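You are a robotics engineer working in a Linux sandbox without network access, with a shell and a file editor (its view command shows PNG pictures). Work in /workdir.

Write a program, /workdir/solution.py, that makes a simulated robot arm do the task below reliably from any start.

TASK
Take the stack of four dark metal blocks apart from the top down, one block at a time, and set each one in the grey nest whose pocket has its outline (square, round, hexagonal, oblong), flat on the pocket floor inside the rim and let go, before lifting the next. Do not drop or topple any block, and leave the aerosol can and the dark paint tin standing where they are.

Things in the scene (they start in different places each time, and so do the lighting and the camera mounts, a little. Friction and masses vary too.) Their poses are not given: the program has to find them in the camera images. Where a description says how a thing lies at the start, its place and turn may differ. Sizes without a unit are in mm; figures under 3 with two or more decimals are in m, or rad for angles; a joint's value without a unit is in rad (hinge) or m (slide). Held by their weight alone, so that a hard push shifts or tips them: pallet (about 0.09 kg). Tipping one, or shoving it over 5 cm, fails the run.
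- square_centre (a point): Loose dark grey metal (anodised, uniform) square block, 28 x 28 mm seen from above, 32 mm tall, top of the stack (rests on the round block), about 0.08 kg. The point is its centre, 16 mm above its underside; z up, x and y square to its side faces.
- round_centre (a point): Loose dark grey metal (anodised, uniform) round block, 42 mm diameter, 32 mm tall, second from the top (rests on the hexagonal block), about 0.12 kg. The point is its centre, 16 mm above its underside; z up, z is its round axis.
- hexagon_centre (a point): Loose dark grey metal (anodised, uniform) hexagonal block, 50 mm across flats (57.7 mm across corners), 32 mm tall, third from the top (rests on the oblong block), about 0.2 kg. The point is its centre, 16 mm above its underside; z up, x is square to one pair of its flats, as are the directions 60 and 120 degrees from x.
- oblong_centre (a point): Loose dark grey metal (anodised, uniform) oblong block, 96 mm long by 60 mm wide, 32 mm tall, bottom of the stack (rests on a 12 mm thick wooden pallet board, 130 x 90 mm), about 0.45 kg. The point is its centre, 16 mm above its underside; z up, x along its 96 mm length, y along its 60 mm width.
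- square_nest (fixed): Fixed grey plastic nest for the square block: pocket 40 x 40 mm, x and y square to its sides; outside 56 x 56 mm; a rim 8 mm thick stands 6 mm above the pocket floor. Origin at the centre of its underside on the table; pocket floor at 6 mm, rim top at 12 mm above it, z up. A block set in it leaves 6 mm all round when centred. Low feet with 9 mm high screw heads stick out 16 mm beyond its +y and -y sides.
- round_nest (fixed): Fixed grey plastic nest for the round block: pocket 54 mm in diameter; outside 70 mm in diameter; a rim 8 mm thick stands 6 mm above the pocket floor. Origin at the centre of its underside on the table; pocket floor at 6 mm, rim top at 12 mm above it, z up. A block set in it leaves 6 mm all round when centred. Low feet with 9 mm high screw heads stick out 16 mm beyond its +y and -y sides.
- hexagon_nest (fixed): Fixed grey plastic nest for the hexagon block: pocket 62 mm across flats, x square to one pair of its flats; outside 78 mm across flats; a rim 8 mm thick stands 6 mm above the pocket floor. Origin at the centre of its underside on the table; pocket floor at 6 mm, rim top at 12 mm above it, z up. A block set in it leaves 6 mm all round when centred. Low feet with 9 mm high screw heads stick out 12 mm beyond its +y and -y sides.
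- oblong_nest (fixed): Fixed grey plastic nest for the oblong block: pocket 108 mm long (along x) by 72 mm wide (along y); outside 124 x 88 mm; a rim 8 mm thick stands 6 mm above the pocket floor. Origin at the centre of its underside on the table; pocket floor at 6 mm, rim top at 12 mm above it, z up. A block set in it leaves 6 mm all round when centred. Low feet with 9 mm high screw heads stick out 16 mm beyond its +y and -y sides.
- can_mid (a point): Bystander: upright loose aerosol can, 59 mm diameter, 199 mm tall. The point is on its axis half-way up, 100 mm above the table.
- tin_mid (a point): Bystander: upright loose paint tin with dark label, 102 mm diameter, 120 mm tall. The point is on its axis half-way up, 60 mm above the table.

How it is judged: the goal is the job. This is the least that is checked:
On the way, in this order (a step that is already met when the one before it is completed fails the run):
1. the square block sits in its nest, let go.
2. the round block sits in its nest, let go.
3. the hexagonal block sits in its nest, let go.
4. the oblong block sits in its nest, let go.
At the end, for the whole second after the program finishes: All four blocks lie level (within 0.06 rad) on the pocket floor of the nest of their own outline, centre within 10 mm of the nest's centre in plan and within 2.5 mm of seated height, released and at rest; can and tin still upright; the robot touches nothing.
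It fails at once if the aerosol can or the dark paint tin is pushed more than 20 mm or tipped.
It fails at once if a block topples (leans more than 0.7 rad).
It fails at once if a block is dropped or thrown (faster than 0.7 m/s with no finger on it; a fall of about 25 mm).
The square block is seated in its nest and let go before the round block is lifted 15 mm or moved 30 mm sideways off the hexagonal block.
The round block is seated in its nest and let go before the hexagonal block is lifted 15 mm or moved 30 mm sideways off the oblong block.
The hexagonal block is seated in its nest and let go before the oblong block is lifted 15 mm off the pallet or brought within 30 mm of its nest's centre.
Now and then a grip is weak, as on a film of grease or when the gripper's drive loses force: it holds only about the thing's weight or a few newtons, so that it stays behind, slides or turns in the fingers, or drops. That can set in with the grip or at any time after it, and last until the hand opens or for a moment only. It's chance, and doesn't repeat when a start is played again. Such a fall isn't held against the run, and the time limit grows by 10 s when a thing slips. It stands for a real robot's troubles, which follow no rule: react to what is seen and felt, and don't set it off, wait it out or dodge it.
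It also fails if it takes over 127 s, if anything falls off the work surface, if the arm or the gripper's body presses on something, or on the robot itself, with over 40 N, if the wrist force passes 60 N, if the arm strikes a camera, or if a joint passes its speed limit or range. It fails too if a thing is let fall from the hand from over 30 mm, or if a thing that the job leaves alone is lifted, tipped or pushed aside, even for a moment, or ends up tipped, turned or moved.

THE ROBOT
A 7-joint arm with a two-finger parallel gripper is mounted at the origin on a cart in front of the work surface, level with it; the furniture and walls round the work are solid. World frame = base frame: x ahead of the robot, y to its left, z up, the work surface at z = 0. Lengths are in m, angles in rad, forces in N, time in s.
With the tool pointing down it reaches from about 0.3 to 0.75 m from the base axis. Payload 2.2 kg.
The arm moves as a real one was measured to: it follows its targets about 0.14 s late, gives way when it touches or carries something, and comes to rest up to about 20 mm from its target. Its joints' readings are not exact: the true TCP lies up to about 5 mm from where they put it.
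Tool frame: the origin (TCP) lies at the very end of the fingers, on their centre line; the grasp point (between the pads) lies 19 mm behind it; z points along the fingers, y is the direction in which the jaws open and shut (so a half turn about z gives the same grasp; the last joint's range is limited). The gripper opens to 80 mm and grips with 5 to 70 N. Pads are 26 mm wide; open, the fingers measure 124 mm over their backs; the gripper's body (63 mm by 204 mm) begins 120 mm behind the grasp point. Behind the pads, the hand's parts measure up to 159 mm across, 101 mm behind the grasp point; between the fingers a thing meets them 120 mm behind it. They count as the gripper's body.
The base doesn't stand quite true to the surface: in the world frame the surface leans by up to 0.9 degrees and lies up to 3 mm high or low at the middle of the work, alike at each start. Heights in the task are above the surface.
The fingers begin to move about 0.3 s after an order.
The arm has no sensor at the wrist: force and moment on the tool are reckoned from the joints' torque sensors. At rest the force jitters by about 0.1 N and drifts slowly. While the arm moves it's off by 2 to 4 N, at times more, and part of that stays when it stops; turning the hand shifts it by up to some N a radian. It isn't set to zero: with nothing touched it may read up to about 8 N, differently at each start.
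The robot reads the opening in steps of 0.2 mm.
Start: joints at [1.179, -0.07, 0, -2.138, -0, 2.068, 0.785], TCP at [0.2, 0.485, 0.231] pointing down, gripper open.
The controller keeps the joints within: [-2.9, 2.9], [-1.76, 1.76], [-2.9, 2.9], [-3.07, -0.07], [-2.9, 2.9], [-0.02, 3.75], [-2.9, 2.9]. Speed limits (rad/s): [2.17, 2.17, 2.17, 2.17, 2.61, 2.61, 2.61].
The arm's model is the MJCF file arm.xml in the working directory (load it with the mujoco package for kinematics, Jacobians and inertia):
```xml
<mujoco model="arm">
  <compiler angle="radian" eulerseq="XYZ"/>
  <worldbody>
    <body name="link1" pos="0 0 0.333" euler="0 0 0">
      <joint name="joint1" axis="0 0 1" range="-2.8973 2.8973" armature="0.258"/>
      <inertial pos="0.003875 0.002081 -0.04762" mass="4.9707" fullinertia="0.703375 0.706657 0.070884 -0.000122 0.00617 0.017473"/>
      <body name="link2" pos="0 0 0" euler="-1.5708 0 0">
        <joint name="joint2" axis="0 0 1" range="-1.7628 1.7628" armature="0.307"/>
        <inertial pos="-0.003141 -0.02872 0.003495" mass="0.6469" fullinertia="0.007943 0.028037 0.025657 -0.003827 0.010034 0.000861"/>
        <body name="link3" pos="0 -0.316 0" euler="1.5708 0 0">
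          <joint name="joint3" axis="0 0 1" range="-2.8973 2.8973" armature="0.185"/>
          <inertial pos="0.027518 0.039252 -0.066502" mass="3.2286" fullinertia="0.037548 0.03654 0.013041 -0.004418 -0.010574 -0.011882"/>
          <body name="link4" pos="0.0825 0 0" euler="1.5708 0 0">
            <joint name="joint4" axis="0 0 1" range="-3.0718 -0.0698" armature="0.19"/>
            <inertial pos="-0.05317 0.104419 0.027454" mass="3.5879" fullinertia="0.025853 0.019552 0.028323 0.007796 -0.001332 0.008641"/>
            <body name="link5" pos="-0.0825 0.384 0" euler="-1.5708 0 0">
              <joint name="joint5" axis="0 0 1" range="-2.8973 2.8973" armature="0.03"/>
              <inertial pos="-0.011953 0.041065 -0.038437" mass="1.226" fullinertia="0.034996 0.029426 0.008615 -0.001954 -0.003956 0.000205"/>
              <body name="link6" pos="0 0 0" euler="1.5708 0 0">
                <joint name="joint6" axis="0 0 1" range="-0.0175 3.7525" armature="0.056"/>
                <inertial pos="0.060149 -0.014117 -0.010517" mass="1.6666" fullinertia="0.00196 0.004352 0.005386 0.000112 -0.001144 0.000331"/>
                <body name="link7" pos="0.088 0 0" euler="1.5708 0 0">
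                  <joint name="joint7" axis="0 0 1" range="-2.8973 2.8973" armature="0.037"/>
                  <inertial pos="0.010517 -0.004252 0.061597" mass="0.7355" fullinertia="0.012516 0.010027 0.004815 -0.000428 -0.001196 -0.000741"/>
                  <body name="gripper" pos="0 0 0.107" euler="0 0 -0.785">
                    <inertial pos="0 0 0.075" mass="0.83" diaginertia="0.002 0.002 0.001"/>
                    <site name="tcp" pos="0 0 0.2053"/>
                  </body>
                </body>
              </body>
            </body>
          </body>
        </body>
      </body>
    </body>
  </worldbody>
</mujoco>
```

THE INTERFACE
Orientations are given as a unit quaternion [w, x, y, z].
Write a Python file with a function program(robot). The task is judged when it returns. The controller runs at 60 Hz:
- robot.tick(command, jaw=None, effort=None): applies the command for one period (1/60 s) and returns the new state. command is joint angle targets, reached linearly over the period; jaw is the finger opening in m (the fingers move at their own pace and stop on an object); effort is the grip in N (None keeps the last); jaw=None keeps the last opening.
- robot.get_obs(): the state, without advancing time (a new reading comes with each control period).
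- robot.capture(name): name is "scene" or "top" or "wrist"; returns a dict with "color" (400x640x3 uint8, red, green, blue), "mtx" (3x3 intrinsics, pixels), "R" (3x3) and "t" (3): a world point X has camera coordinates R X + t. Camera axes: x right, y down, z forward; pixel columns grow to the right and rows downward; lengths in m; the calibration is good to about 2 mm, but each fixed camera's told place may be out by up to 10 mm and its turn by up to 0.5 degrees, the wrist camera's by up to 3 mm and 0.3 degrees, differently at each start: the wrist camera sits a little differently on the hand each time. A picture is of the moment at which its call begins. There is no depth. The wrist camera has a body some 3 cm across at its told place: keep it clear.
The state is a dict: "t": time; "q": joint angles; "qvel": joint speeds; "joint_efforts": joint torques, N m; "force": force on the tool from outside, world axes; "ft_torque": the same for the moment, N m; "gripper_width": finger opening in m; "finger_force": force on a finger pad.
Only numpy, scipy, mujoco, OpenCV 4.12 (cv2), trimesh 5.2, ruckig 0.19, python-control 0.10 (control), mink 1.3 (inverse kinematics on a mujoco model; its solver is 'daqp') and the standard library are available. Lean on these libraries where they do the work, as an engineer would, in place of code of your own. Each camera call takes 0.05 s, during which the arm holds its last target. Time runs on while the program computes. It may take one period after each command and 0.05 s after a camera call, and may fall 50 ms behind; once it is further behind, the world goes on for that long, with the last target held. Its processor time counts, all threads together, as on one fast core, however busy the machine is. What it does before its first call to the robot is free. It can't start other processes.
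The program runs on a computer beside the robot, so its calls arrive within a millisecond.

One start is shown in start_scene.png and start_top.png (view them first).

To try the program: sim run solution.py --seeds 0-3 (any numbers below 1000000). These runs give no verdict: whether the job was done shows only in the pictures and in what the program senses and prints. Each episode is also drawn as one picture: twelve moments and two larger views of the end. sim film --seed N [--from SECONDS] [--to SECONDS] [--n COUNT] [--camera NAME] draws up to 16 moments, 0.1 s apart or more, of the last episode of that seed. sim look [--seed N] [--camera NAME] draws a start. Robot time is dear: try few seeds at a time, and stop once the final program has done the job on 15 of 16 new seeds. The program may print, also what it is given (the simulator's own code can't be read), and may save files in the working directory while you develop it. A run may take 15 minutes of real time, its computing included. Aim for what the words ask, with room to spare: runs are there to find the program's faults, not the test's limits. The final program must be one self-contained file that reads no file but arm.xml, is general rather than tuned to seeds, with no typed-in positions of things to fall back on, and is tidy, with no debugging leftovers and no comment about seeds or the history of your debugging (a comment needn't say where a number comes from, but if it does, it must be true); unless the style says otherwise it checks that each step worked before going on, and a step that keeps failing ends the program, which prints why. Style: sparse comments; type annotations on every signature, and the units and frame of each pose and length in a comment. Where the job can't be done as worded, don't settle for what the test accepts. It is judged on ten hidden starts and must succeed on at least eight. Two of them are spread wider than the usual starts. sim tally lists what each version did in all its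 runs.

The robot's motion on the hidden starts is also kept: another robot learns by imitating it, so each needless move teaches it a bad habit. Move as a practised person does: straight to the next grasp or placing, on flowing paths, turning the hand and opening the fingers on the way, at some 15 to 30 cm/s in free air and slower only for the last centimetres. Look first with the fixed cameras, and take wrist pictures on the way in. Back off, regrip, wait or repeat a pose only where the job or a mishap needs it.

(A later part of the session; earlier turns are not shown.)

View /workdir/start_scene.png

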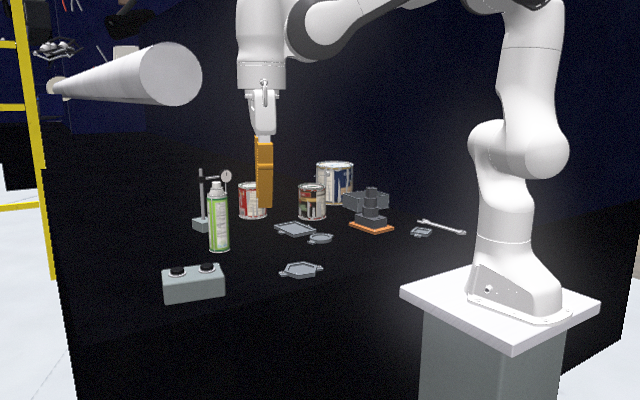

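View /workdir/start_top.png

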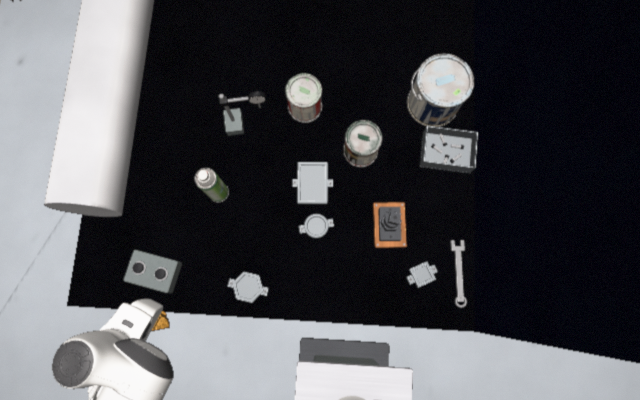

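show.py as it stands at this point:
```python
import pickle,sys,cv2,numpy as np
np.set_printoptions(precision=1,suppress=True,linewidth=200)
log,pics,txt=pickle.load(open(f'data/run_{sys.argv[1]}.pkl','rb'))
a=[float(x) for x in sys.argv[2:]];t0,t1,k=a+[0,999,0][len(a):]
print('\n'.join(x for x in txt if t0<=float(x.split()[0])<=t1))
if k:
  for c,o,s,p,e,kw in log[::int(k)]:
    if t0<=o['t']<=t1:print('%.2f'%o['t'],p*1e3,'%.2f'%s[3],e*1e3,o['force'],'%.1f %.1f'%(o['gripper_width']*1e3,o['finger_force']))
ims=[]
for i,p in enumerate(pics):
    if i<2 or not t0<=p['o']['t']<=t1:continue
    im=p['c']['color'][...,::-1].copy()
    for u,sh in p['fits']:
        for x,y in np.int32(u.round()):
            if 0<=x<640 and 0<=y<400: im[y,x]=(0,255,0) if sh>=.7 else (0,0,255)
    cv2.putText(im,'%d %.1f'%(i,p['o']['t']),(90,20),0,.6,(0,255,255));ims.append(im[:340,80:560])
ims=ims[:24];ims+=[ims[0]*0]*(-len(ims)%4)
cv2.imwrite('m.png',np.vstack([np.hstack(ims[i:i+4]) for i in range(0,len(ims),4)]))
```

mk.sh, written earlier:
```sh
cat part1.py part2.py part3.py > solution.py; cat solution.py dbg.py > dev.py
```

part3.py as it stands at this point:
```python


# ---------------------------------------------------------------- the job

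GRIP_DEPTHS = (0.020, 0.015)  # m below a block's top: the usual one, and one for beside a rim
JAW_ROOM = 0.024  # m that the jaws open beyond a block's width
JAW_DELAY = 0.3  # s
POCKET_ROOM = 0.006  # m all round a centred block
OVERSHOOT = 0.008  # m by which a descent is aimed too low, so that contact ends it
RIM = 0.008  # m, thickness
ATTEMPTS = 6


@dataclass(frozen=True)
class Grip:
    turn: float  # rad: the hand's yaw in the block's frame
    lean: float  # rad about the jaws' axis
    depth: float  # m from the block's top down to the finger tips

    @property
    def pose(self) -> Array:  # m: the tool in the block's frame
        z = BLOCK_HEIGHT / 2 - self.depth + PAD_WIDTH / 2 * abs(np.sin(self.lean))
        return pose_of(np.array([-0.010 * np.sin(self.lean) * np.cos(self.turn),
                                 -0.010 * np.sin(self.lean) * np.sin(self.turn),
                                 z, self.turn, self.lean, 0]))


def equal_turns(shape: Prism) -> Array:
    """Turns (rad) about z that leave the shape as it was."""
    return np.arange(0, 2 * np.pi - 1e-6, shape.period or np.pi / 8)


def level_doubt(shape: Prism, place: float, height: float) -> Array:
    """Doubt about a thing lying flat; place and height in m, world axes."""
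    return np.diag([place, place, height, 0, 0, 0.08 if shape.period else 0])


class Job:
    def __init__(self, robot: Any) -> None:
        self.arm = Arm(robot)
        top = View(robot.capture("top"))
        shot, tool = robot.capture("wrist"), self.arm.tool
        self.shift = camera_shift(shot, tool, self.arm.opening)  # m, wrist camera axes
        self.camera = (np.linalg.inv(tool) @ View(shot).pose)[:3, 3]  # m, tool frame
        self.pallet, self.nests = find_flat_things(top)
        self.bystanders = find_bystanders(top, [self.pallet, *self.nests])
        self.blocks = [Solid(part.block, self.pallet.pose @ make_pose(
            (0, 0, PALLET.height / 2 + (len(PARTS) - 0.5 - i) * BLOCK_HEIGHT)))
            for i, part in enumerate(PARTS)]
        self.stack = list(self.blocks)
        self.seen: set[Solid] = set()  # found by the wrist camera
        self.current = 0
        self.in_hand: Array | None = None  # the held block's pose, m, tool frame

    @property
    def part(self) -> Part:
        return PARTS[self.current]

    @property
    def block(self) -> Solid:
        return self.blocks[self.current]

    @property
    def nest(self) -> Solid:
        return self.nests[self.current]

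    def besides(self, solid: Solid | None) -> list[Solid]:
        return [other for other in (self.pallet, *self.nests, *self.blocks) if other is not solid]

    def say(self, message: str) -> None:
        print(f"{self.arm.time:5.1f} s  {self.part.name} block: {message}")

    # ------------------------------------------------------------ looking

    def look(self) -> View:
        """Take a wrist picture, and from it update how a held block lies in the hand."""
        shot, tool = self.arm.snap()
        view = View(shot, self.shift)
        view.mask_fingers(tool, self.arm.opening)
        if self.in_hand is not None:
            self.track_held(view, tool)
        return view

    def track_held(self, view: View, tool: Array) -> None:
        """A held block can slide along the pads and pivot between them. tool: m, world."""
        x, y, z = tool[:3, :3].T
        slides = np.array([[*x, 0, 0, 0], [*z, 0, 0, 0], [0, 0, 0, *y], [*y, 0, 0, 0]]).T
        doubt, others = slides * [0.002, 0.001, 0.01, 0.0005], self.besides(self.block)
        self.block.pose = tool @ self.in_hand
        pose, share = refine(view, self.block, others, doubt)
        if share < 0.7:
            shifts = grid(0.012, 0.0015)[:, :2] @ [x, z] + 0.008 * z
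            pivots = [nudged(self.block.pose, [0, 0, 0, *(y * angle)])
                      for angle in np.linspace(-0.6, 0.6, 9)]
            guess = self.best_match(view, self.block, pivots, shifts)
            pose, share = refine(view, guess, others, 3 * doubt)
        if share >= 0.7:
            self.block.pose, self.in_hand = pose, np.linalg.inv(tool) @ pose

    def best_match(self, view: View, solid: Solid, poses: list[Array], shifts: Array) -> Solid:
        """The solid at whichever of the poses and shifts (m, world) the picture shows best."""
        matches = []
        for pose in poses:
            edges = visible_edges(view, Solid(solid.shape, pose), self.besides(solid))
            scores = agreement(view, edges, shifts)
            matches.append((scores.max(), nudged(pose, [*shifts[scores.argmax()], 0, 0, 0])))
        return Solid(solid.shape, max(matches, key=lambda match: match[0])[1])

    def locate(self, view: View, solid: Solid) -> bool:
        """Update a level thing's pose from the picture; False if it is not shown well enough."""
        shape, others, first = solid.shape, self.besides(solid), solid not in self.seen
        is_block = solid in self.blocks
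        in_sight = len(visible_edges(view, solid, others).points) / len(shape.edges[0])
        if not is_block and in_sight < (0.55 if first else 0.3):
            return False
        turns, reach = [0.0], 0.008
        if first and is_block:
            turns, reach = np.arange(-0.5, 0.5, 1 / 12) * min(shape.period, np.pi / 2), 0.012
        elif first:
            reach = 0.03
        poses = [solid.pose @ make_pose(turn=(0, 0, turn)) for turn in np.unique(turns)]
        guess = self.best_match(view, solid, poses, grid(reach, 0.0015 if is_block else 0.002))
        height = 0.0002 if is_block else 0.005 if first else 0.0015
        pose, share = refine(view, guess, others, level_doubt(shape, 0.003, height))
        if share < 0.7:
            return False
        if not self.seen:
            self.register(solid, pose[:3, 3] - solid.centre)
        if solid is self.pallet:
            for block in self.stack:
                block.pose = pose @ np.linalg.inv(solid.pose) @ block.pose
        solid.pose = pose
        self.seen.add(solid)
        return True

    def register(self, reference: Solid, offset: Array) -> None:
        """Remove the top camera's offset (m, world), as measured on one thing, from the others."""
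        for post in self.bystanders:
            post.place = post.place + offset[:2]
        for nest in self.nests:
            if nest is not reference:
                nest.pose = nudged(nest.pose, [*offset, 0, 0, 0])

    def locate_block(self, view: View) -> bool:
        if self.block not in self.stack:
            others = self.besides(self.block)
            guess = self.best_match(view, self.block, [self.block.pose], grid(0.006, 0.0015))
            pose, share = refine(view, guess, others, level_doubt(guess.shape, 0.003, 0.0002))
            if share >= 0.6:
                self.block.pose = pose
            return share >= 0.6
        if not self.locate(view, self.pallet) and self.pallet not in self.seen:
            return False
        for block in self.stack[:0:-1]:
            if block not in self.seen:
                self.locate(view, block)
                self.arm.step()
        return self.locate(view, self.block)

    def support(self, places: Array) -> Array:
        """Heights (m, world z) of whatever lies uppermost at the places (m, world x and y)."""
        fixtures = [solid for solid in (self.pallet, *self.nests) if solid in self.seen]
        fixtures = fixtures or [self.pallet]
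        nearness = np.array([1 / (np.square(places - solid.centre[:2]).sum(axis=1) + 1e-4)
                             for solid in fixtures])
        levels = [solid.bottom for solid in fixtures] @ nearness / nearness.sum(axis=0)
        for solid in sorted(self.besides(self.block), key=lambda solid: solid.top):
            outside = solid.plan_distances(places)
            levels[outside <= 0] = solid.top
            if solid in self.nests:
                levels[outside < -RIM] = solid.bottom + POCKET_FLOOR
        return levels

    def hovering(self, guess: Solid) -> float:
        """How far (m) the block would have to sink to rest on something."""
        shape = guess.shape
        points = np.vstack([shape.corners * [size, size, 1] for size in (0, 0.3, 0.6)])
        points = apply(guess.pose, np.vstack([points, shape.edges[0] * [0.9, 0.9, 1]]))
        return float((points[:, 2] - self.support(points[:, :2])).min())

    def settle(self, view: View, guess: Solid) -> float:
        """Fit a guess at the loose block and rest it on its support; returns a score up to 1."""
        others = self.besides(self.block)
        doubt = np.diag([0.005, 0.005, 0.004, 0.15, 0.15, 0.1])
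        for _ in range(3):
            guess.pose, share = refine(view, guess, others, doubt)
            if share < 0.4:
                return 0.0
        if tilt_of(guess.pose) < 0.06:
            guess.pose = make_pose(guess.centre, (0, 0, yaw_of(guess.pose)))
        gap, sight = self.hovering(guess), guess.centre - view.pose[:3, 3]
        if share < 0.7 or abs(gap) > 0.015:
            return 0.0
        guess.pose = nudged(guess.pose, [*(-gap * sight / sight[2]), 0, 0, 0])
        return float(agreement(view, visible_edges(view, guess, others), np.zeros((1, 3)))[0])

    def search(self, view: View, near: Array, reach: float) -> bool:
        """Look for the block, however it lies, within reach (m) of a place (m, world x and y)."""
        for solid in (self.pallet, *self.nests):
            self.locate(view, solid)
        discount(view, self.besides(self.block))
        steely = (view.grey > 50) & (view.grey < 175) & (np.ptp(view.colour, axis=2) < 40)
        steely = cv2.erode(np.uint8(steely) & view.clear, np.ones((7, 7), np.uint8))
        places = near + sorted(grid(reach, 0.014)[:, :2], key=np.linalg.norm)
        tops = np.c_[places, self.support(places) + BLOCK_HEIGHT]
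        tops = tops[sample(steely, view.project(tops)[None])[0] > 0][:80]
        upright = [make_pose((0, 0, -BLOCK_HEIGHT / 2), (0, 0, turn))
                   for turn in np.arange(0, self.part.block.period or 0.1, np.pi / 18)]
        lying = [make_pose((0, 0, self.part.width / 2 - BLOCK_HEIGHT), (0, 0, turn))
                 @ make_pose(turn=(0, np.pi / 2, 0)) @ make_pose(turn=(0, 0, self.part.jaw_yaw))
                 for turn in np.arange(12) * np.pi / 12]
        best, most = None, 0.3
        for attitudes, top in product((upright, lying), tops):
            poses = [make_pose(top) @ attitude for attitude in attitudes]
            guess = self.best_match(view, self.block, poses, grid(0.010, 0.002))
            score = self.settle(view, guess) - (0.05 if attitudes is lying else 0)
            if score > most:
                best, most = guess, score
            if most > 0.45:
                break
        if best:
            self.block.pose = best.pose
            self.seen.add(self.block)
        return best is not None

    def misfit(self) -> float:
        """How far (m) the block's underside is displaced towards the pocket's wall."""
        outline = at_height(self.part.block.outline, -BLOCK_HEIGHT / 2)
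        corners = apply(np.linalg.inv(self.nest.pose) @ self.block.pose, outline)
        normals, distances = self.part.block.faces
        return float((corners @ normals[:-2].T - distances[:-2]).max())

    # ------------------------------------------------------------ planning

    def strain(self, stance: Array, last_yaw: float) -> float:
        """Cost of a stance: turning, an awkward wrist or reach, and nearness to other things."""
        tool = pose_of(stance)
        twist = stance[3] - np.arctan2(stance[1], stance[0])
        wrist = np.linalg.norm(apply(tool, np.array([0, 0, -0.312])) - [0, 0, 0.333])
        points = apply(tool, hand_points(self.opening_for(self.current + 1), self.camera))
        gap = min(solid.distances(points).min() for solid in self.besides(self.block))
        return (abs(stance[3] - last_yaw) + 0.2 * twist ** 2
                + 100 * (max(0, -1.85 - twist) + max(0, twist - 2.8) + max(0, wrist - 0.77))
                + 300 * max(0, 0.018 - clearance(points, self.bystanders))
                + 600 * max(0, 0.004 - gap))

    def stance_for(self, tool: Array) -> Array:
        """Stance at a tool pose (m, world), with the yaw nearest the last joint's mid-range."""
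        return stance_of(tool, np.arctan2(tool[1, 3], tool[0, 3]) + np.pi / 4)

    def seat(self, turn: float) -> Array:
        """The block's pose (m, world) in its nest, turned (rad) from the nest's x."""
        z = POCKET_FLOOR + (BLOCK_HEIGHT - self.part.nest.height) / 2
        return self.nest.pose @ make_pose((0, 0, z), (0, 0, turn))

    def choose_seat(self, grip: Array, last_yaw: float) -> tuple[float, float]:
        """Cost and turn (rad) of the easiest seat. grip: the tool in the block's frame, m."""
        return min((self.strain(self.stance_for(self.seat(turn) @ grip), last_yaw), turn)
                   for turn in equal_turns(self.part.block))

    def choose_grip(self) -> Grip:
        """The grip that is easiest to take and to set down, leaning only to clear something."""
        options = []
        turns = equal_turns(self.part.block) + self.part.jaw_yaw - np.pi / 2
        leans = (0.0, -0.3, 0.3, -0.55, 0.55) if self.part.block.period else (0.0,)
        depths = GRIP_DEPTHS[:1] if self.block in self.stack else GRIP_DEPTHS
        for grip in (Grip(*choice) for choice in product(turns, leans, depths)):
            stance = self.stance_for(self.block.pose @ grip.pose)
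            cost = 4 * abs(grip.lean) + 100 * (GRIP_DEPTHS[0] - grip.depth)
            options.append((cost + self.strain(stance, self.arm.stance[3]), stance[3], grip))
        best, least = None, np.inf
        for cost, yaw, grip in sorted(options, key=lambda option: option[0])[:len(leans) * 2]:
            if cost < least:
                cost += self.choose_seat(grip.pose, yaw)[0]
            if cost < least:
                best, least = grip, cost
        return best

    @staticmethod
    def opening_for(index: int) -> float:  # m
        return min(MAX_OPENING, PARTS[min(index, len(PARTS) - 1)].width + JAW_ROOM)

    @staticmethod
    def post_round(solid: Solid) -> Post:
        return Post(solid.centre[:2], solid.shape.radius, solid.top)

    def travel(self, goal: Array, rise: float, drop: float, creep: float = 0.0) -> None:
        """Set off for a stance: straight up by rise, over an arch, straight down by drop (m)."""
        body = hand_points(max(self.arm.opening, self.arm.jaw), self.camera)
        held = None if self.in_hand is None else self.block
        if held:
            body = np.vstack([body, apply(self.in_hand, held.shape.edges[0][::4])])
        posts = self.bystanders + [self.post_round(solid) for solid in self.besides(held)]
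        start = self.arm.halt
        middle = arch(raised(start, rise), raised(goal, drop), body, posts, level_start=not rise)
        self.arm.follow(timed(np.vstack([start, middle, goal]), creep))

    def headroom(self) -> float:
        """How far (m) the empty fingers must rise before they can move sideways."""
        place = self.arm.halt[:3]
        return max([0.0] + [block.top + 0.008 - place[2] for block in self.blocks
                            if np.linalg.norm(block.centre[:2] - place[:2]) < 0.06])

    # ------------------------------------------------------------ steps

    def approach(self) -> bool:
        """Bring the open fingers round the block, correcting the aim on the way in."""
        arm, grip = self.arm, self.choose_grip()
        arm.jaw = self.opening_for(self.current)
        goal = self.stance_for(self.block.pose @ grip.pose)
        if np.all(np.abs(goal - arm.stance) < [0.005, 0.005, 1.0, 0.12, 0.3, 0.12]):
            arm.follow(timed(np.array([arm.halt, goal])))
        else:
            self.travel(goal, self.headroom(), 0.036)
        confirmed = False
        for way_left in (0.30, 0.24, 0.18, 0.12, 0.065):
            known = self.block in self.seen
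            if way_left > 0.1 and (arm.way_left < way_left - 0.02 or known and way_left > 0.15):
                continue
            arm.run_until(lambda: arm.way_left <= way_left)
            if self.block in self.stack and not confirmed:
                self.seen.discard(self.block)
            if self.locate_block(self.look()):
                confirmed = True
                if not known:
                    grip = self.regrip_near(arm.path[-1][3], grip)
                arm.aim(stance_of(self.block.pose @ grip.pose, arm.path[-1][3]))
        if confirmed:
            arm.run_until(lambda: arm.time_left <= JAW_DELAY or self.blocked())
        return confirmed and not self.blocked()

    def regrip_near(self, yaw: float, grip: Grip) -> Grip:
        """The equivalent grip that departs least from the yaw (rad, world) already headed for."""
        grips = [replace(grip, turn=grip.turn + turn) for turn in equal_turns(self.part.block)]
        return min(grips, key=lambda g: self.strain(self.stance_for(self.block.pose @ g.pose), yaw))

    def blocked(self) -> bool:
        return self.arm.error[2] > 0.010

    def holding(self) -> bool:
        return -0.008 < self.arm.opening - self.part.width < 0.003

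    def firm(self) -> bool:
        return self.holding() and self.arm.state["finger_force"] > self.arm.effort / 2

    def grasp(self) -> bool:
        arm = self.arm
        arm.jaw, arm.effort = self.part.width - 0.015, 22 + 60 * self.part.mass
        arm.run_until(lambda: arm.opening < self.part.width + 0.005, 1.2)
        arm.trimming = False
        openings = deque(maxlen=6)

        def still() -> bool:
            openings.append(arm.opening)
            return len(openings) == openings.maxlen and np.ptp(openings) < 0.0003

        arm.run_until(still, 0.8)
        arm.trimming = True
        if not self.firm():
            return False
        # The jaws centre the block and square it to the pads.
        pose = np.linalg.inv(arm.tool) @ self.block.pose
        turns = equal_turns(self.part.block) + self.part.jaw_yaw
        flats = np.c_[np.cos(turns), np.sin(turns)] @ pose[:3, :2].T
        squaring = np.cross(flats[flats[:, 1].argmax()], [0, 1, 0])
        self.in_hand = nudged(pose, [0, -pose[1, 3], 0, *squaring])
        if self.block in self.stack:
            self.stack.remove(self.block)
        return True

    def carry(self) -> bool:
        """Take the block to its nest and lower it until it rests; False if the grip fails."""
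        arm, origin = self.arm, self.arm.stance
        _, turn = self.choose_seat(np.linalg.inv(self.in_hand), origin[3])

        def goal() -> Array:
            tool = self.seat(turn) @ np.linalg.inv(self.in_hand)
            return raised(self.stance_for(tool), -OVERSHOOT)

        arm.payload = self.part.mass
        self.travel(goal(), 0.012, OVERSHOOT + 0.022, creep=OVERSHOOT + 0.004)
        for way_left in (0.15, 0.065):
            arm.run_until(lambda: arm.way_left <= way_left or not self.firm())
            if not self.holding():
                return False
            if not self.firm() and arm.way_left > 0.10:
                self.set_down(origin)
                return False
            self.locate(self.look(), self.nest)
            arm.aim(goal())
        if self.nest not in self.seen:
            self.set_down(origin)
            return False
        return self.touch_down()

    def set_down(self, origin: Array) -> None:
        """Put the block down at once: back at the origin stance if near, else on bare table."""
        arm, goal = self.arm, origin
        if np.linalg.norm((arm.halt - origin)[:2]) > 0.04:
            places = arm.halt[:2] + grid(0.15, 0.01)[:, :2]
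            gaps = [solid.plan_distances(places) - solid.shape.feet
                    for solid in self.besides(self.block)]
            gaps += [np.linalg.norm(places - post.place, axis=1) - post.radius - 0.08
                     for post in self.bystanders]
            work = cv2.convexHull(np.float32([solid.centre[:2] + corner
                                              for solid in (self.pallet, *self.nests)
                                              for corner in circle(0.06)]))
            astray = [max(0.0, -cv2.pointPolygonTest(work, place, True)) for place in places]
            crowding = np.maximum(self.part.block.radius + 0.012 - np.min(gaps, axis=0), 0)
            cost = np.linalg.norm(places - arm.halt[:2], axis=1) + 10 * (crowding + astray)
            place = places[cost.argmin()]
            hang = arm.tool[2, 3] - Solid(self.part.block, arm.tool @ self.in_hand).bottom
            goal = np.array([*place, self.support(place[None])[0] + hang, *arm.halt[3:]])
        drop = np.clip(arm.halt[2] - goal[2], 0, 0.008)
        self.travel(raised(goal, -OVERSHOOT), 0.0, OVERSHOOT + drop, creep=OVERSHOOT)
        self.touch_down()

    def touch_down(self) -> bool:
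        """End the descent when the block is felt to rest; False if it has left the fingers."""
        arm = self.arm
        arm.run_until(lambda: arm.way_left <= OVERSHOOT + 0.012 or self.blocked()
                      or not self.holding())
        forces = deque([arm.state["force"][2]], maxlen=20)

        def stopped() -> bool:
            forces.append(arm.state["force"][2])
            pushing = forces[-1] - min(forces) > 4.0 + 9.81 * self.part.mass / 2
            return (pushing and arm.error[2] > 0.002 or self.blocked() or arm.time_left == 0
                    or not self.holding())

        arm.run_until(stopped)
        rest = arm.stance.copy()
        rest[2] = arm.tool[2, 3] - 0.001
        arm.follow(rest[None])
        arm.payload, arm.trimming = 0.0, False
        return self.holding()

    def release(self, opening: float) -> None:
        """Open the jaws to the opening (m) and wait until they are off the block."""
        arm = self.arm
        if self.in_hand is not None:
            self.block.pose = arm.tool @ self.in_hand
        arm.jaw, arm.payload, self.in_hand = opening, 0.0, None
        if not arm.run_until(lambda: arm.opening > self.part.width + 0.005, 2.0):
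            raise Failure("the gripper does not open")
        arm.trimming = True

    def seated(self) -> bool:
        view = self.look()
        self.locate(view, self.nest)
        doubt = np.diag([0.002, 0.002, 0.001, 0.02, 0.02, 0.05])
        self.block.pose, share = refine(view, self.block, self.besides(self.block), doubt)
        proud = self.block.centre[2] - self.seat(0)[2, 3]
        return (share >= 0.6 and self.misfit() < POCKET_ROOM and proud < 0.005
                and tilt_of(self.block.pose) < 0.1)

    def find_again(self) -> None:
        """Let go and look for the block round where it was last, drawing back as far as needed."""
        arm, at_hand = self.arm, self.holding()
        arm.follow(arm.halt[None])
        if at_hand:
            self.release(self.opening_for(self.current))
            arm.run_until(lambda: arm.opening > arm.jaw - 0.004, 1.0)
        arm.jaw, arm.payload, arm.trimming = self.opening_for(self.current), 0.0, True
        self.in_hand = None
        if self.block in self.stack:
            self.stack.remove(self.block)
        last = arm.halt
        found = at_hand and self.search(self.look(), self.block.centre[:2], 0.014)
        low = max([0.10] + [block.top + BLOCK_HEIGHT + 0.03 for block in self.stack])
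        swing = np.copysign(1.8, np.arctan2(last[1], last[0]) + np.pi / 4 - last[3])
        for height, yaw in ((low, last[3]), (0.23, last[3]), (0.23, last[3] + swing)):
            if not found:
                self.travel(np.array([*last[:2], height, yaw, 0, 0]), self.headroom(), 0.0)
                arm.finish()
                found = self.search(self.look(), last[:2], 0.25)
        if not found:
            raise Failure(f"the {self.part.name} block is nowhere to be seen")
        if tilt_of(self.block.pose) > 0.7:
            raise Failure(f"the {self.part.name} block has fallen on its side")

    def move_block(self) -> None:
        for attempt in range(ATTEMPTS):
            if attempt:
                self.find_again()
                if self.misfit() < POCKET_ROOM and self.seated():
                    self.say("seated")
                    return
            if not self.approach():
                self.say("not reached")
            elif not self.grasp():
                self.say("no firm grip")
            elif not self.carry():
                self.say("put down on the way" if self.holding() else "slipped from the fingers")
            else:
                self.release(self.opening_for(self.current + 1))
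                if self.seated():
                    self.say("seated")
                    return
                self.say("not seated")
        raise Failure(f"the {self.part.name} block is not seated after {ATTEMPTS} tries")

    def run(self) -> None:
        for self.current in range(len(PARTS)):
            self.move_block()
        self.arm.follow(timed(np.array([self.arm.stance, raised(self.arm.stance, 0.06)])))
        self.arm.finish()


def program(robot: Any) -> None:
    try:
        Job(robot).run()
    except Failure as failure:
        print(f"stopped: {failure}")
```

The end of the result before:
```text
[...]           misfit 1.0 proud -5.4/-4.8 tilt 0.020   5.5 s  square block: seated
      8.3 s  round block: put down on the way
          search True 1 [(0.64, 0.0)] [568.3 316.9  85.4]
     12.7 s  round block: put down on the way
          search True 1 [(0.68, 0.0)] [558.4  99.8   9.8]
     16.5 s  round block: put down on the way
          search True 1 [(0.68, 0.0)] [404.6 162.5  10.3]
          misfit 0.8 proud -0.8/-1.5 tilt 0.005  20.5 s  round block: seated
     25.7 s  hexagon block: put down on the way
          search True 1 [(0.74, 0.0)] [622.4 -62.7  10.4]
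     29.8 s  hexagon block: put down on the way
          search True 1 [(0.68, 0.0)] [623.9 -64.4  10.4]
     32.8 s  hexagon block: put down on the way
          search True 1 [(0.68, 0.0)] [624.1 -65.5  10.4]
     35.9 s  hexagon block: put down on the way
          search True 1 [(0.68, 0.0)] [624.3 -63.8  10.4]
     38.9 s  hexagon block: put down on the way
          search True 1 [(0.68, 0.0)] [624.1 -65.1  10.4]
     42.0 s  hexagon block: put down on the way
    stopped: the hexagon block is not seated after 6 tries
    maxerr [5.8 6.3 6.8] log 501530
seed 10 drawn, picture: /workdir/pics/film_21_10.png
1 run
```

```bash
cd /workdir; cat > ff.py <<'E'
import pickle,sys,numpy as np
for h in sys.argv[1:]:
    log,pics,txt=pickle.load(open(f'data/run_{h}.pkl','rb'));last=-9
    for i in range(30,len(log)):
        o=log[i][1];k=log[i][5]
        if k['jaw']<o['gripper_width']-.004 and o['finger_force']<k['effort']/2<log[i-1][1]['finger_force'] and o['t']>last+1.5:
            last=o['t'];print(h,'%.2f'%last,' '.join('%.0f/%.1f'%(l[1]['finger_force'],l[1]['gripper_width']*1e3) for l in log[i-2:i+8]+log[i+8:i+80:8]))
E
python ff.py 6588cd 8c1bb6 384290 e26a44 501530; python show.py 501530 23 33
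```

View /workdir/m.png

```text
6588cd 10.92 30/38.3 16/38.9 12/39.4 10/39.6 9/39.8 9/39.8 9/39.6 29/37.4 29/37.2 29/37.2 29/37.2 29/37.2 29/37.2 29/37.2 29/37.2 29/37.2 29/37.2 29/37.2 14/38.7
384290 8.77 30/38.3 16/38.9 10/39.6 8/40.0 7/40.0 7/40.1 7/40.0 25/38.3 29/37.4 29/37.4 29/37.4 29/37.4 29/37.4 29/37.4 29/37.4 29/37.4 0/46.6 0/59.8 0/65.9
384290 11.58 29/38.1 22/38.5 12/39.4 7/40.1 5/40.5 5/40.5 4/40.7 4/40.7 4/40.7 4/40.7 4/40.7 4/40.7 4/40.9 4/40.9 4/40.9 0/42.2 0/53.5 0/65.5 0/66.0
501530 7.86 29/38.3 22/38.7 13/39.4 10/39.8 8/40.0 8/40.1 8/40.1 7/40.1 7/40.1 7/40.1 7/40.1 7/40.3 7/40.5 7/40.5 7/40.5 1/41.6 0/52.9 0/65.5 0/66.0
24.38 pic26 r29 n44 sh1.00 [610.1 -30.6  77.2] yaw0.491 tilt0.003 inhand [-2.7  0.  -0.7] 0.295
24.68 pic27 r29 n44 sh0.93 [ 620.1 -110.3   59.8] yaw0.513 tilt0.001 inhand [-3.5 -0.2 -0.8] 0.297
26.69 pic29 r29 n82 sh1.00 [622.7 -62.4  10.6] yaw0.507 tilt0.000
28.12 pic30 r29 n69 sh0.86 [621.8 -62.9  11.5] yaw0.509 tilt0.002 inhand [-0.5  0.  -3.9] 0.002
28.71 pic31 r29 n69 sh0.96 [ 623.7 -110.1   51.4] yaw0.511 tilt0.001 inhand [-1.4 -0.3 -4.9] 0.003
30.43 pic33 r29 n113 sh0.95 [624.1 -64.1  10.6] yaw0.522 tilt0.000
31.19 pic34 r29 n60 sh0.92 [624.4 -63.9  11.4] yaw0.520 tilt0.002 inhand [-0.4  0.  -5.8] 0.002
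31.77 pic35 r29 n69 sh0.92 [ 623.9 -112.1   52.9] yaw0.525 tilt0.008 inhand [-0.1 -0.4 -6.6] 0.004
```

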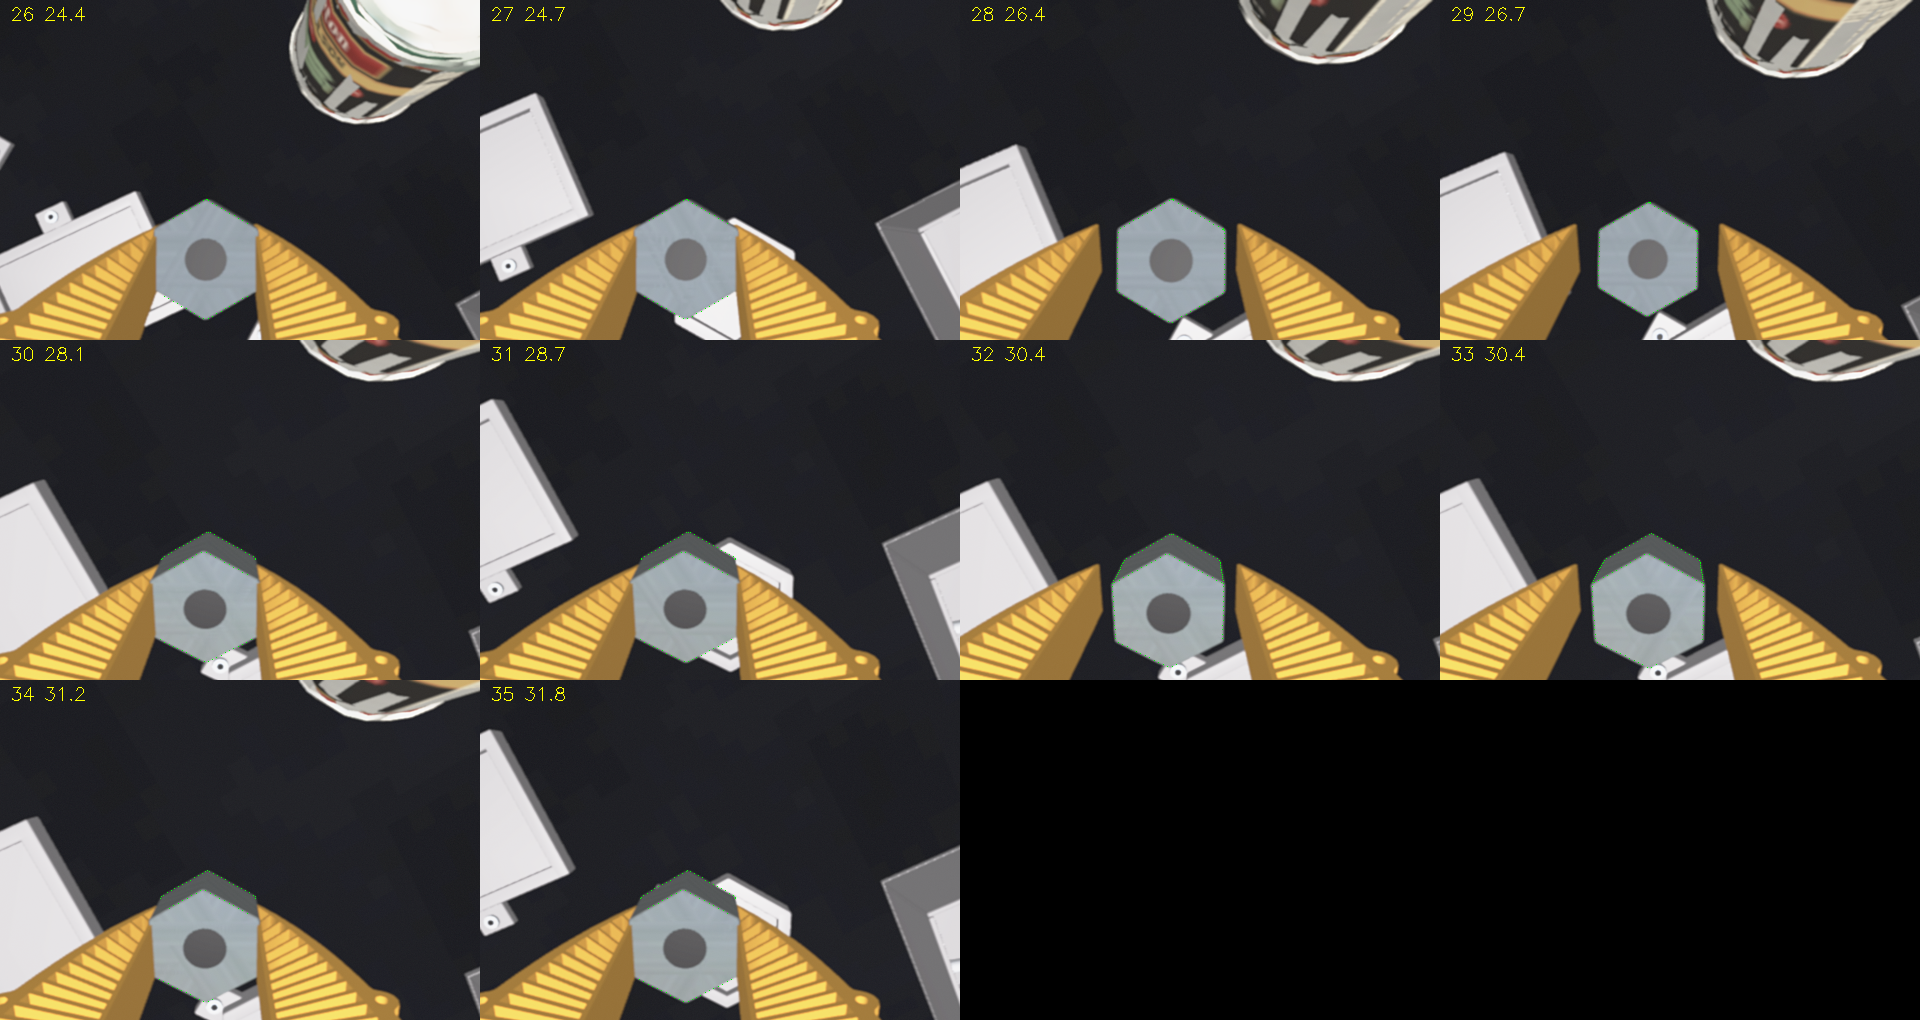

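```bash
cd /workdir; python show.py 501530 0 6; python show.py 6588cd 0 8;  python - <<'E'
s=open('part3.py').read()
a=s.index("    def carry");b=s.index("    def set_down")
s=s[:a]+'''    def carry(self) -> bool:
        """Take the block to its nest; False if it is lost or has to be put down elsewhere."""
        origin = self.arm.stance
        self.arm.payload = self.part.mass
        for _ in range(ATTEMPTS):
            if self.head_for_nest(origin):
                return self.touch_down()
            if not self.holding():
                return False
            was_weak = not self.firm()
            self.head_for_rest(origin)
            self.arm.run_until(lambda: self.landing() or was_weak and self.firm())
            if self.landing():
                break
            self.say("the grip faltered")
            self.look()
        self.touch_down()
        return False

    def head_for_nest(self, origin: Array) -> bool:
        """Bring the block from the origin stance over its nest, correcting the aim on the way."""
        arm = self.arm
        _, turn = self.choose_seat(np.linalg.inv(self.in_hand), origin[3])

        def goal() -> Array:
            tool = self.seat(turn) @ np.linalg.inv(self.in_hand)
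            return raised(self.stance_for(tool), -OVERSHOOT)

        def failing() -> bool:
            return not self.holding() or not self.firm() and arm.way_left > 0.10

        rise = max(0.0, origin[2] + 0.012 - arm.halt[2]) if self.still_at(origin) else 0.0
        self.travel(goal(), rise, OVERSHOOT + 0.024, creep=OVERSHOOT + 0.003)
        sighted = False
        for way_left in (0.15, 0.065, 0.038):
            if sighted and way_left < 0.05:
                break
            arm.run_until(lambda: arm.way_left <= way_left or failing())
            if failing():
                return False
            sighted = self.locate(self.look(), self.nest)
            arm.aim(goal())
        return self.nest in self.seen

    def still_at(self, origin: Array) -> bool:
        return np.linalg.norm((self.arm.halt - origin)[:2]) < 0.04

'''+s[b:]
s=s.replace("def set_down","def head_for_rest").replace('"""Put the block down at once: back at the origin stance if near, else on bare table."""','"""Make for the nearest place to put the block down: the origin stance, or bare table."""')
s=s.replace("if np.linalg.norm((arm.halt - origin)[:2]) > 0.04:","if not self.still_at(origin):")
s=s.replace('''creep=OVERSHOOT)
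        self.touch_down()
''','''creep=OVERSHOOT)

    def landing(self) -> bool:
        return self.arm.way_left <= OVERSHOOT + 0.012 or self.blocked() or not self.holding()
''')
s=s.replace('''        arm.run_until(lambda: arm.way_left <= OVERSHOOT + 0.012 or self.blocked()
                      or not self.holding())
''','''        arm.run_until(self.landing)
''')
s=s.replace("OVERSHOOT = 0.008","OVERSHOOT = 0.011").replace("[0.002, 0.001, 0.01, 0.0005]","[0.002, 0.0003, 0.005, 0.0005]").replace("refine(view, guess, others, 3 * doubt)","refine(view, guess, others, slides * [0.005, 0.003, 0.05, 0.0005])")
s=s.replace("(view.grey < 175)","(view.grey < 200)").replace("[:80]","[:150]")
s=s.replace("in_sight < (0.55 if first else 0.3)","in_sight < (0.3 if self.seen else 0.55)").replace("reach = 0.03\n","reach = 0.014 if self.seen else 0.03\n")
s=s.replace("height = 0.0002 if is_block else 0.005 if first else 0.0015","height = 0.0002 if is_block else 0.005 if first and in_sight > 0.5 else 0.001")
s=s.replace('''            if self.locate_block(self.look()):
''','''            view = self.look()
            if self.locate_block(view):
''').replace('''arm.path[-1][3]))
        if confirmed''','''arm.path[-1][3]))
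            self.spot_nests(view)
        if confirmed''')
s=s.replace('''    def support(self''','''    def spot_nests(self, view: View) -> None:
        for nest in self.nests:
            if self.pallet in self.seen and nest not in self.seen:
                self.arm.step()
                self.locate(view, nest)

    def support(self''')
open('part3.py','w').write(s)
E
sh mk.sh; sim run dev.py --seeds 6-11
```

```text
1.01 pic2 r79 n55 sh0.87 [572.8 314.8  -0.9] yaw0.282 tilt0.000
1.01 pic2 r57 n132 sh0.98 [570.8 318.7  21.1] yaw0.265 tilt0.000
1.01 pic2 r29 n103 sh0.96 [570.  318.9  53.1] yaw0.372 tilt0.000
1.01 pic2 r21 n53 sh1.00 [569.6 317.4  85.1] yaw0.282 tilt0.000
1.01 pic2 r20 n85 sh0.94 [570.2 316.3 117. ] yaw0.668 tilt0.000
1.66 pic3 r79 n68 sh1.00 [573.8 314.3  -0.9] yaw0.282 tilt0.000
1.66 pic3 r20 n25 sh0.00 [563.7 311.3 117. ] yaw0.667 tilt0.000
1.86 pic4 r79 n64 sh1.00 [573.9 314.6  -0.6] yaw0.282 tilt0.000
1.86 pic4 r20 n51 sh1.00 [571.1 315.9 117.3] yaw0.647 tilt0.000
3.79 pic5 r20 n34 sh1.00 [463.2 311.7 117. ] yaw0.187 tilt0.004 inhand [ 0.4  0.  -3.5] -0.001
3.79 pic5 r40 n67 sh1.00 [372.6 309.2   0.3] yaw-0.190 tilt0.000 inhand [-0.6 -0.2 -2.4] 0.003
4.12 pic6 r20 n34 sh0.99 [391.6 309.2  72. ] yaw-0.110 tilt0.001 inhand [-0.6 -0.2 -2.4] 0.003
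4.12 pic6 r40 n40 sh1.00 [373.2 308.9   0.2] yaw-0.190 tilt0.000 inhand [-1.  -0.3 -1.6] 0.004
5.47 pic7 r40 n28 sh1.00 [373.6 308.5   0.4] yaw-0.188 tilt0.000
5.47 pic7 r20 n50 sh0.78 [372.8 307.6  11.6] yaw-0.191 tilt0.020
2.05 pic2 r79 n67 sh0.99 [ 403.3 -184.3    4.2] yaw0.134 tilt0.000
2.05 pic2 r57 n117 sh0.97 [ 405.3 -183.3   26.2] yaw0.124 tilt0.000
2.05 pic2 r29 n88 sh0.93 [ 407.2 -181.5   58.2] yaw0.212 tilt0.000
2.05 pic2 r21 n45 sh0.94 [ 408.2 -182.3   90.2] yaw0.134 tilt0.000
2.05 pic2 r20 n42 sh0.91 [ 409.2 -182.7  122.2] yaw0.537 tilt0.000
2.68 pic3 r79 n59 sh1.00 [ 404.2 -184.5    5.4] yaw0.130 tilt0.000
2.68 pic3 r20 n70 sh0.85 [ 409.4 -182.   123.4] yaw0.565 tilt0.000
2.90 pic4 r79 n74 sh1.00 [ 404.3 -184.9    6.1] yaw0.130 tilt0.000
2.90 pic4 r20 n57 sh0.88 [ 409.2 -181.6  124. ] yaw0.573 tilt0.000
5.58 pic5 r20 n34 sh1.00 [395.  140.5  99.2] yaw0.856 tilt0.008 inhand [ 0.3  0.  -3.6] -0.002
5.58 pic5 r40 n67 sh1.00 [387.8 253.4   3.8] yaw-0.594 tilt0.000 inhand [-0.7 -0.3 -2.5] 0.009
5.90 pic6 r20 n34 sh1.00 [388.4 223.   67.4] yaw0.948 tilt0.003 inhand [-0.7 -0.3 -2.5] 0.009
5.90 pic6 r40 n60 sh1.00 [388.  252.5   3.9] yaw-0.593 tilt0.000 inhand [-1.1 -0.4 -1.8] 0.013
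7.13 pic7 r40 n28 sh1.00 [388.2 251.9   3.6] yaw-0.593 tilt0.000
7.13 pic7 r20 n50 sh0.96 [388.4 253.3  17.2] yaw0.972 tilt0.012
seed 6: ran (21.09 s, 0.19 s of it while the program computed)
  peaks (forces smoothed over 0.04 s; joint_speed as a share of its limit): {'wrist_N': 8.98, 'joint_speed': 0.65}
  printed:
          misfit 1.3 proud 0.0/-0.1 tilt 0.012   5.3 s  square block: seated
          misfit 1.8 proud 0.8/-0.1 tilt 0.006   9.7 s  round block: seated
          misfit 0.9 proud -0.6/-1.1 tilt 0.013  14.2 s  hexagon block: seated
          misfit 1.4 proud -0.2/-0.5 tilt 0.011  18.9 s  oblong block: seated
    maxerr [4.7 5.4 5.9] log 4d7dc1
seed 7: ran (21.92 s, 0.15 s of it while the program computed)
  peaks (forces smoothed over 0.04 s; joint_speed as a share of its limit): {'wrist_N': 8.27, 'joint_speed': 0.46}
  printed:
          misfit 1.2 proud -0.2/-1.1 tilt 0.003   5.8 s  square block: seated
          misfit 1.4 proud 0.1/-0.3 tilt 0.002  10.5 s  round block: seated
          misfit 2.1 proud -0.3/-0.3 tilt 0.019  14.8 s  hexagon block: seated
          misfit 1.3 proud -0.3/-0.4 tilt 0.017  19.8 s  oblong block: seated
    maxerr [4.9 6.1 5.7] log 58c755
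seed 8: ran (23.42 s, 0.15 s of it while the program computed)
  peaks (forces smoothed over 0.04 s; joint_speed as a share of its limit): {'wrist_N': 9.56, 'joint_speed': 0.61}
  printed:
          misfit 2.0 proud -1.6/-1.6 tilt 0.017   4.7 s  square block: seated
          misfit 2.0 proud -1.3/-1.1 tilt 0.008   9.3 s  round block: seated
     11.8 s  hexagon block: the grip faltered
          misfit 2.0 proud -1.9/-2.6 tilt 0.010  15.0 s  hexagon block: seated
          misfit 2.1 proud -1.3/-0.7 tilt 0.012  21.3 s  oblong block: seated
    maxerr [4.7 6.4 5.7] log 6ca20d
seed 9: ran (22.16 s, 0.23 s of it while the program computed)
  peaks (forces smoothed over 0.04 s; joint_speed as a share of its limit): {'wrist_N': 8.6, 'joint_speed': 0.63}
  printed:
          misfit 1.9 proud -0.1/-0.9 tilt 0.012   5.5 s  square block: seated
          misfit 3.2 proud 1.1/-0.3 tilt 0.015  10.7 s  round block: seated
          misfit 1.9 proud -0.4/-0.5 tilt 0.011  15.5 s  hexagon block: seated
          misfit 3.1 proud -1.0/-0.7 tilt 0.013  20.0 s  oblong block: seated
    maxerr [4.1 7.3 5.8] log 93e1af
seed 10: ran (26.32 s, 0.17 s of it while the program computed)
  peaks (forces smoothed over 0.04 s; joint_speed as a share of its limit): {'wrist_N': 24.0, 'joint_speed': 0.84}
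  printed:
      3.5 s  square block: put down on the way
          search True 1 [(0.62, 0.0)] [566.5 312.  117.5]
          misfit 0.7 proud -0.8/-1.3 tilt 0.006   7.3 s  square block: seated
          misfit 0.5 proud -8.3/-8.8 tilt 0.002  12.0 s  round block: not seated
          search True 1 [(0.5, 0.0)] [487.4 145.   16. ]
          misfit 1.0 proud 0.0/-0.9 tilt 0.011  13.2 s  round block: seated
          misfit 1.0 proud -0.0/-0.9 tilt 0.009  18.3 s  hexagon block: seated
          misfit 2.1 proud -1.3/-0.5 tilt 0.004  24.1 s  oblong block: seated
    maxerr [ 5.4  7.3 19. ] log 501530
seed 11: ran (26.53 s, 0.6 s of it while the program computed)
  peaks (forces smoothed over 0.04 s; joint_speed as a share of its limit): {'wrist_N': 10.77, 'joint_speed': 0.43}
  printed:
          misfit 3.7 proud -4.3/-3.3 tilt 0.020   6.2 s  square block: seated
      7.3 s  round block: not reached
          search True 46 [(0.38, 0.0), (0.38, 0.0), (0.38, 0.0), (0.11, 1.66)] [ 514.3 -126.2   89.1]
          misfit 2.1 proud -3.3/-2.5 tilt 0.013  12.8 s  round block: seated
          misfit 3.2 proud -1.7/-0.9 tilt 0.020  18.9 s  hexagon block: seated
     20.3 s  oblong block: not reached
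          search True 1 [(0.52, 0.0)] [ 514.1 -126.8   25.3]
          misfit 2.1 proud -2.0/-0.7 tilt 0.010  24.4 s  oblong block: seated
    maxerr [4.7 5.8 5.4] log f76877
seed 6 drawn, picture: /workdir/pics/film_27_6.png
seed 7 drawn, picture: /workdir/pics/film_27_7.png
seed 8 drawn, picture: /workdir/pics/film_27_8.png
seed 9 drawn, picture: /workdir/pics/film_27_9.png
seed 10 drawn, picture: /workdir/pics/film_27_10.png
seed 11 drawn, picture: /workdir/pics/film_27_11.png
6 run
```

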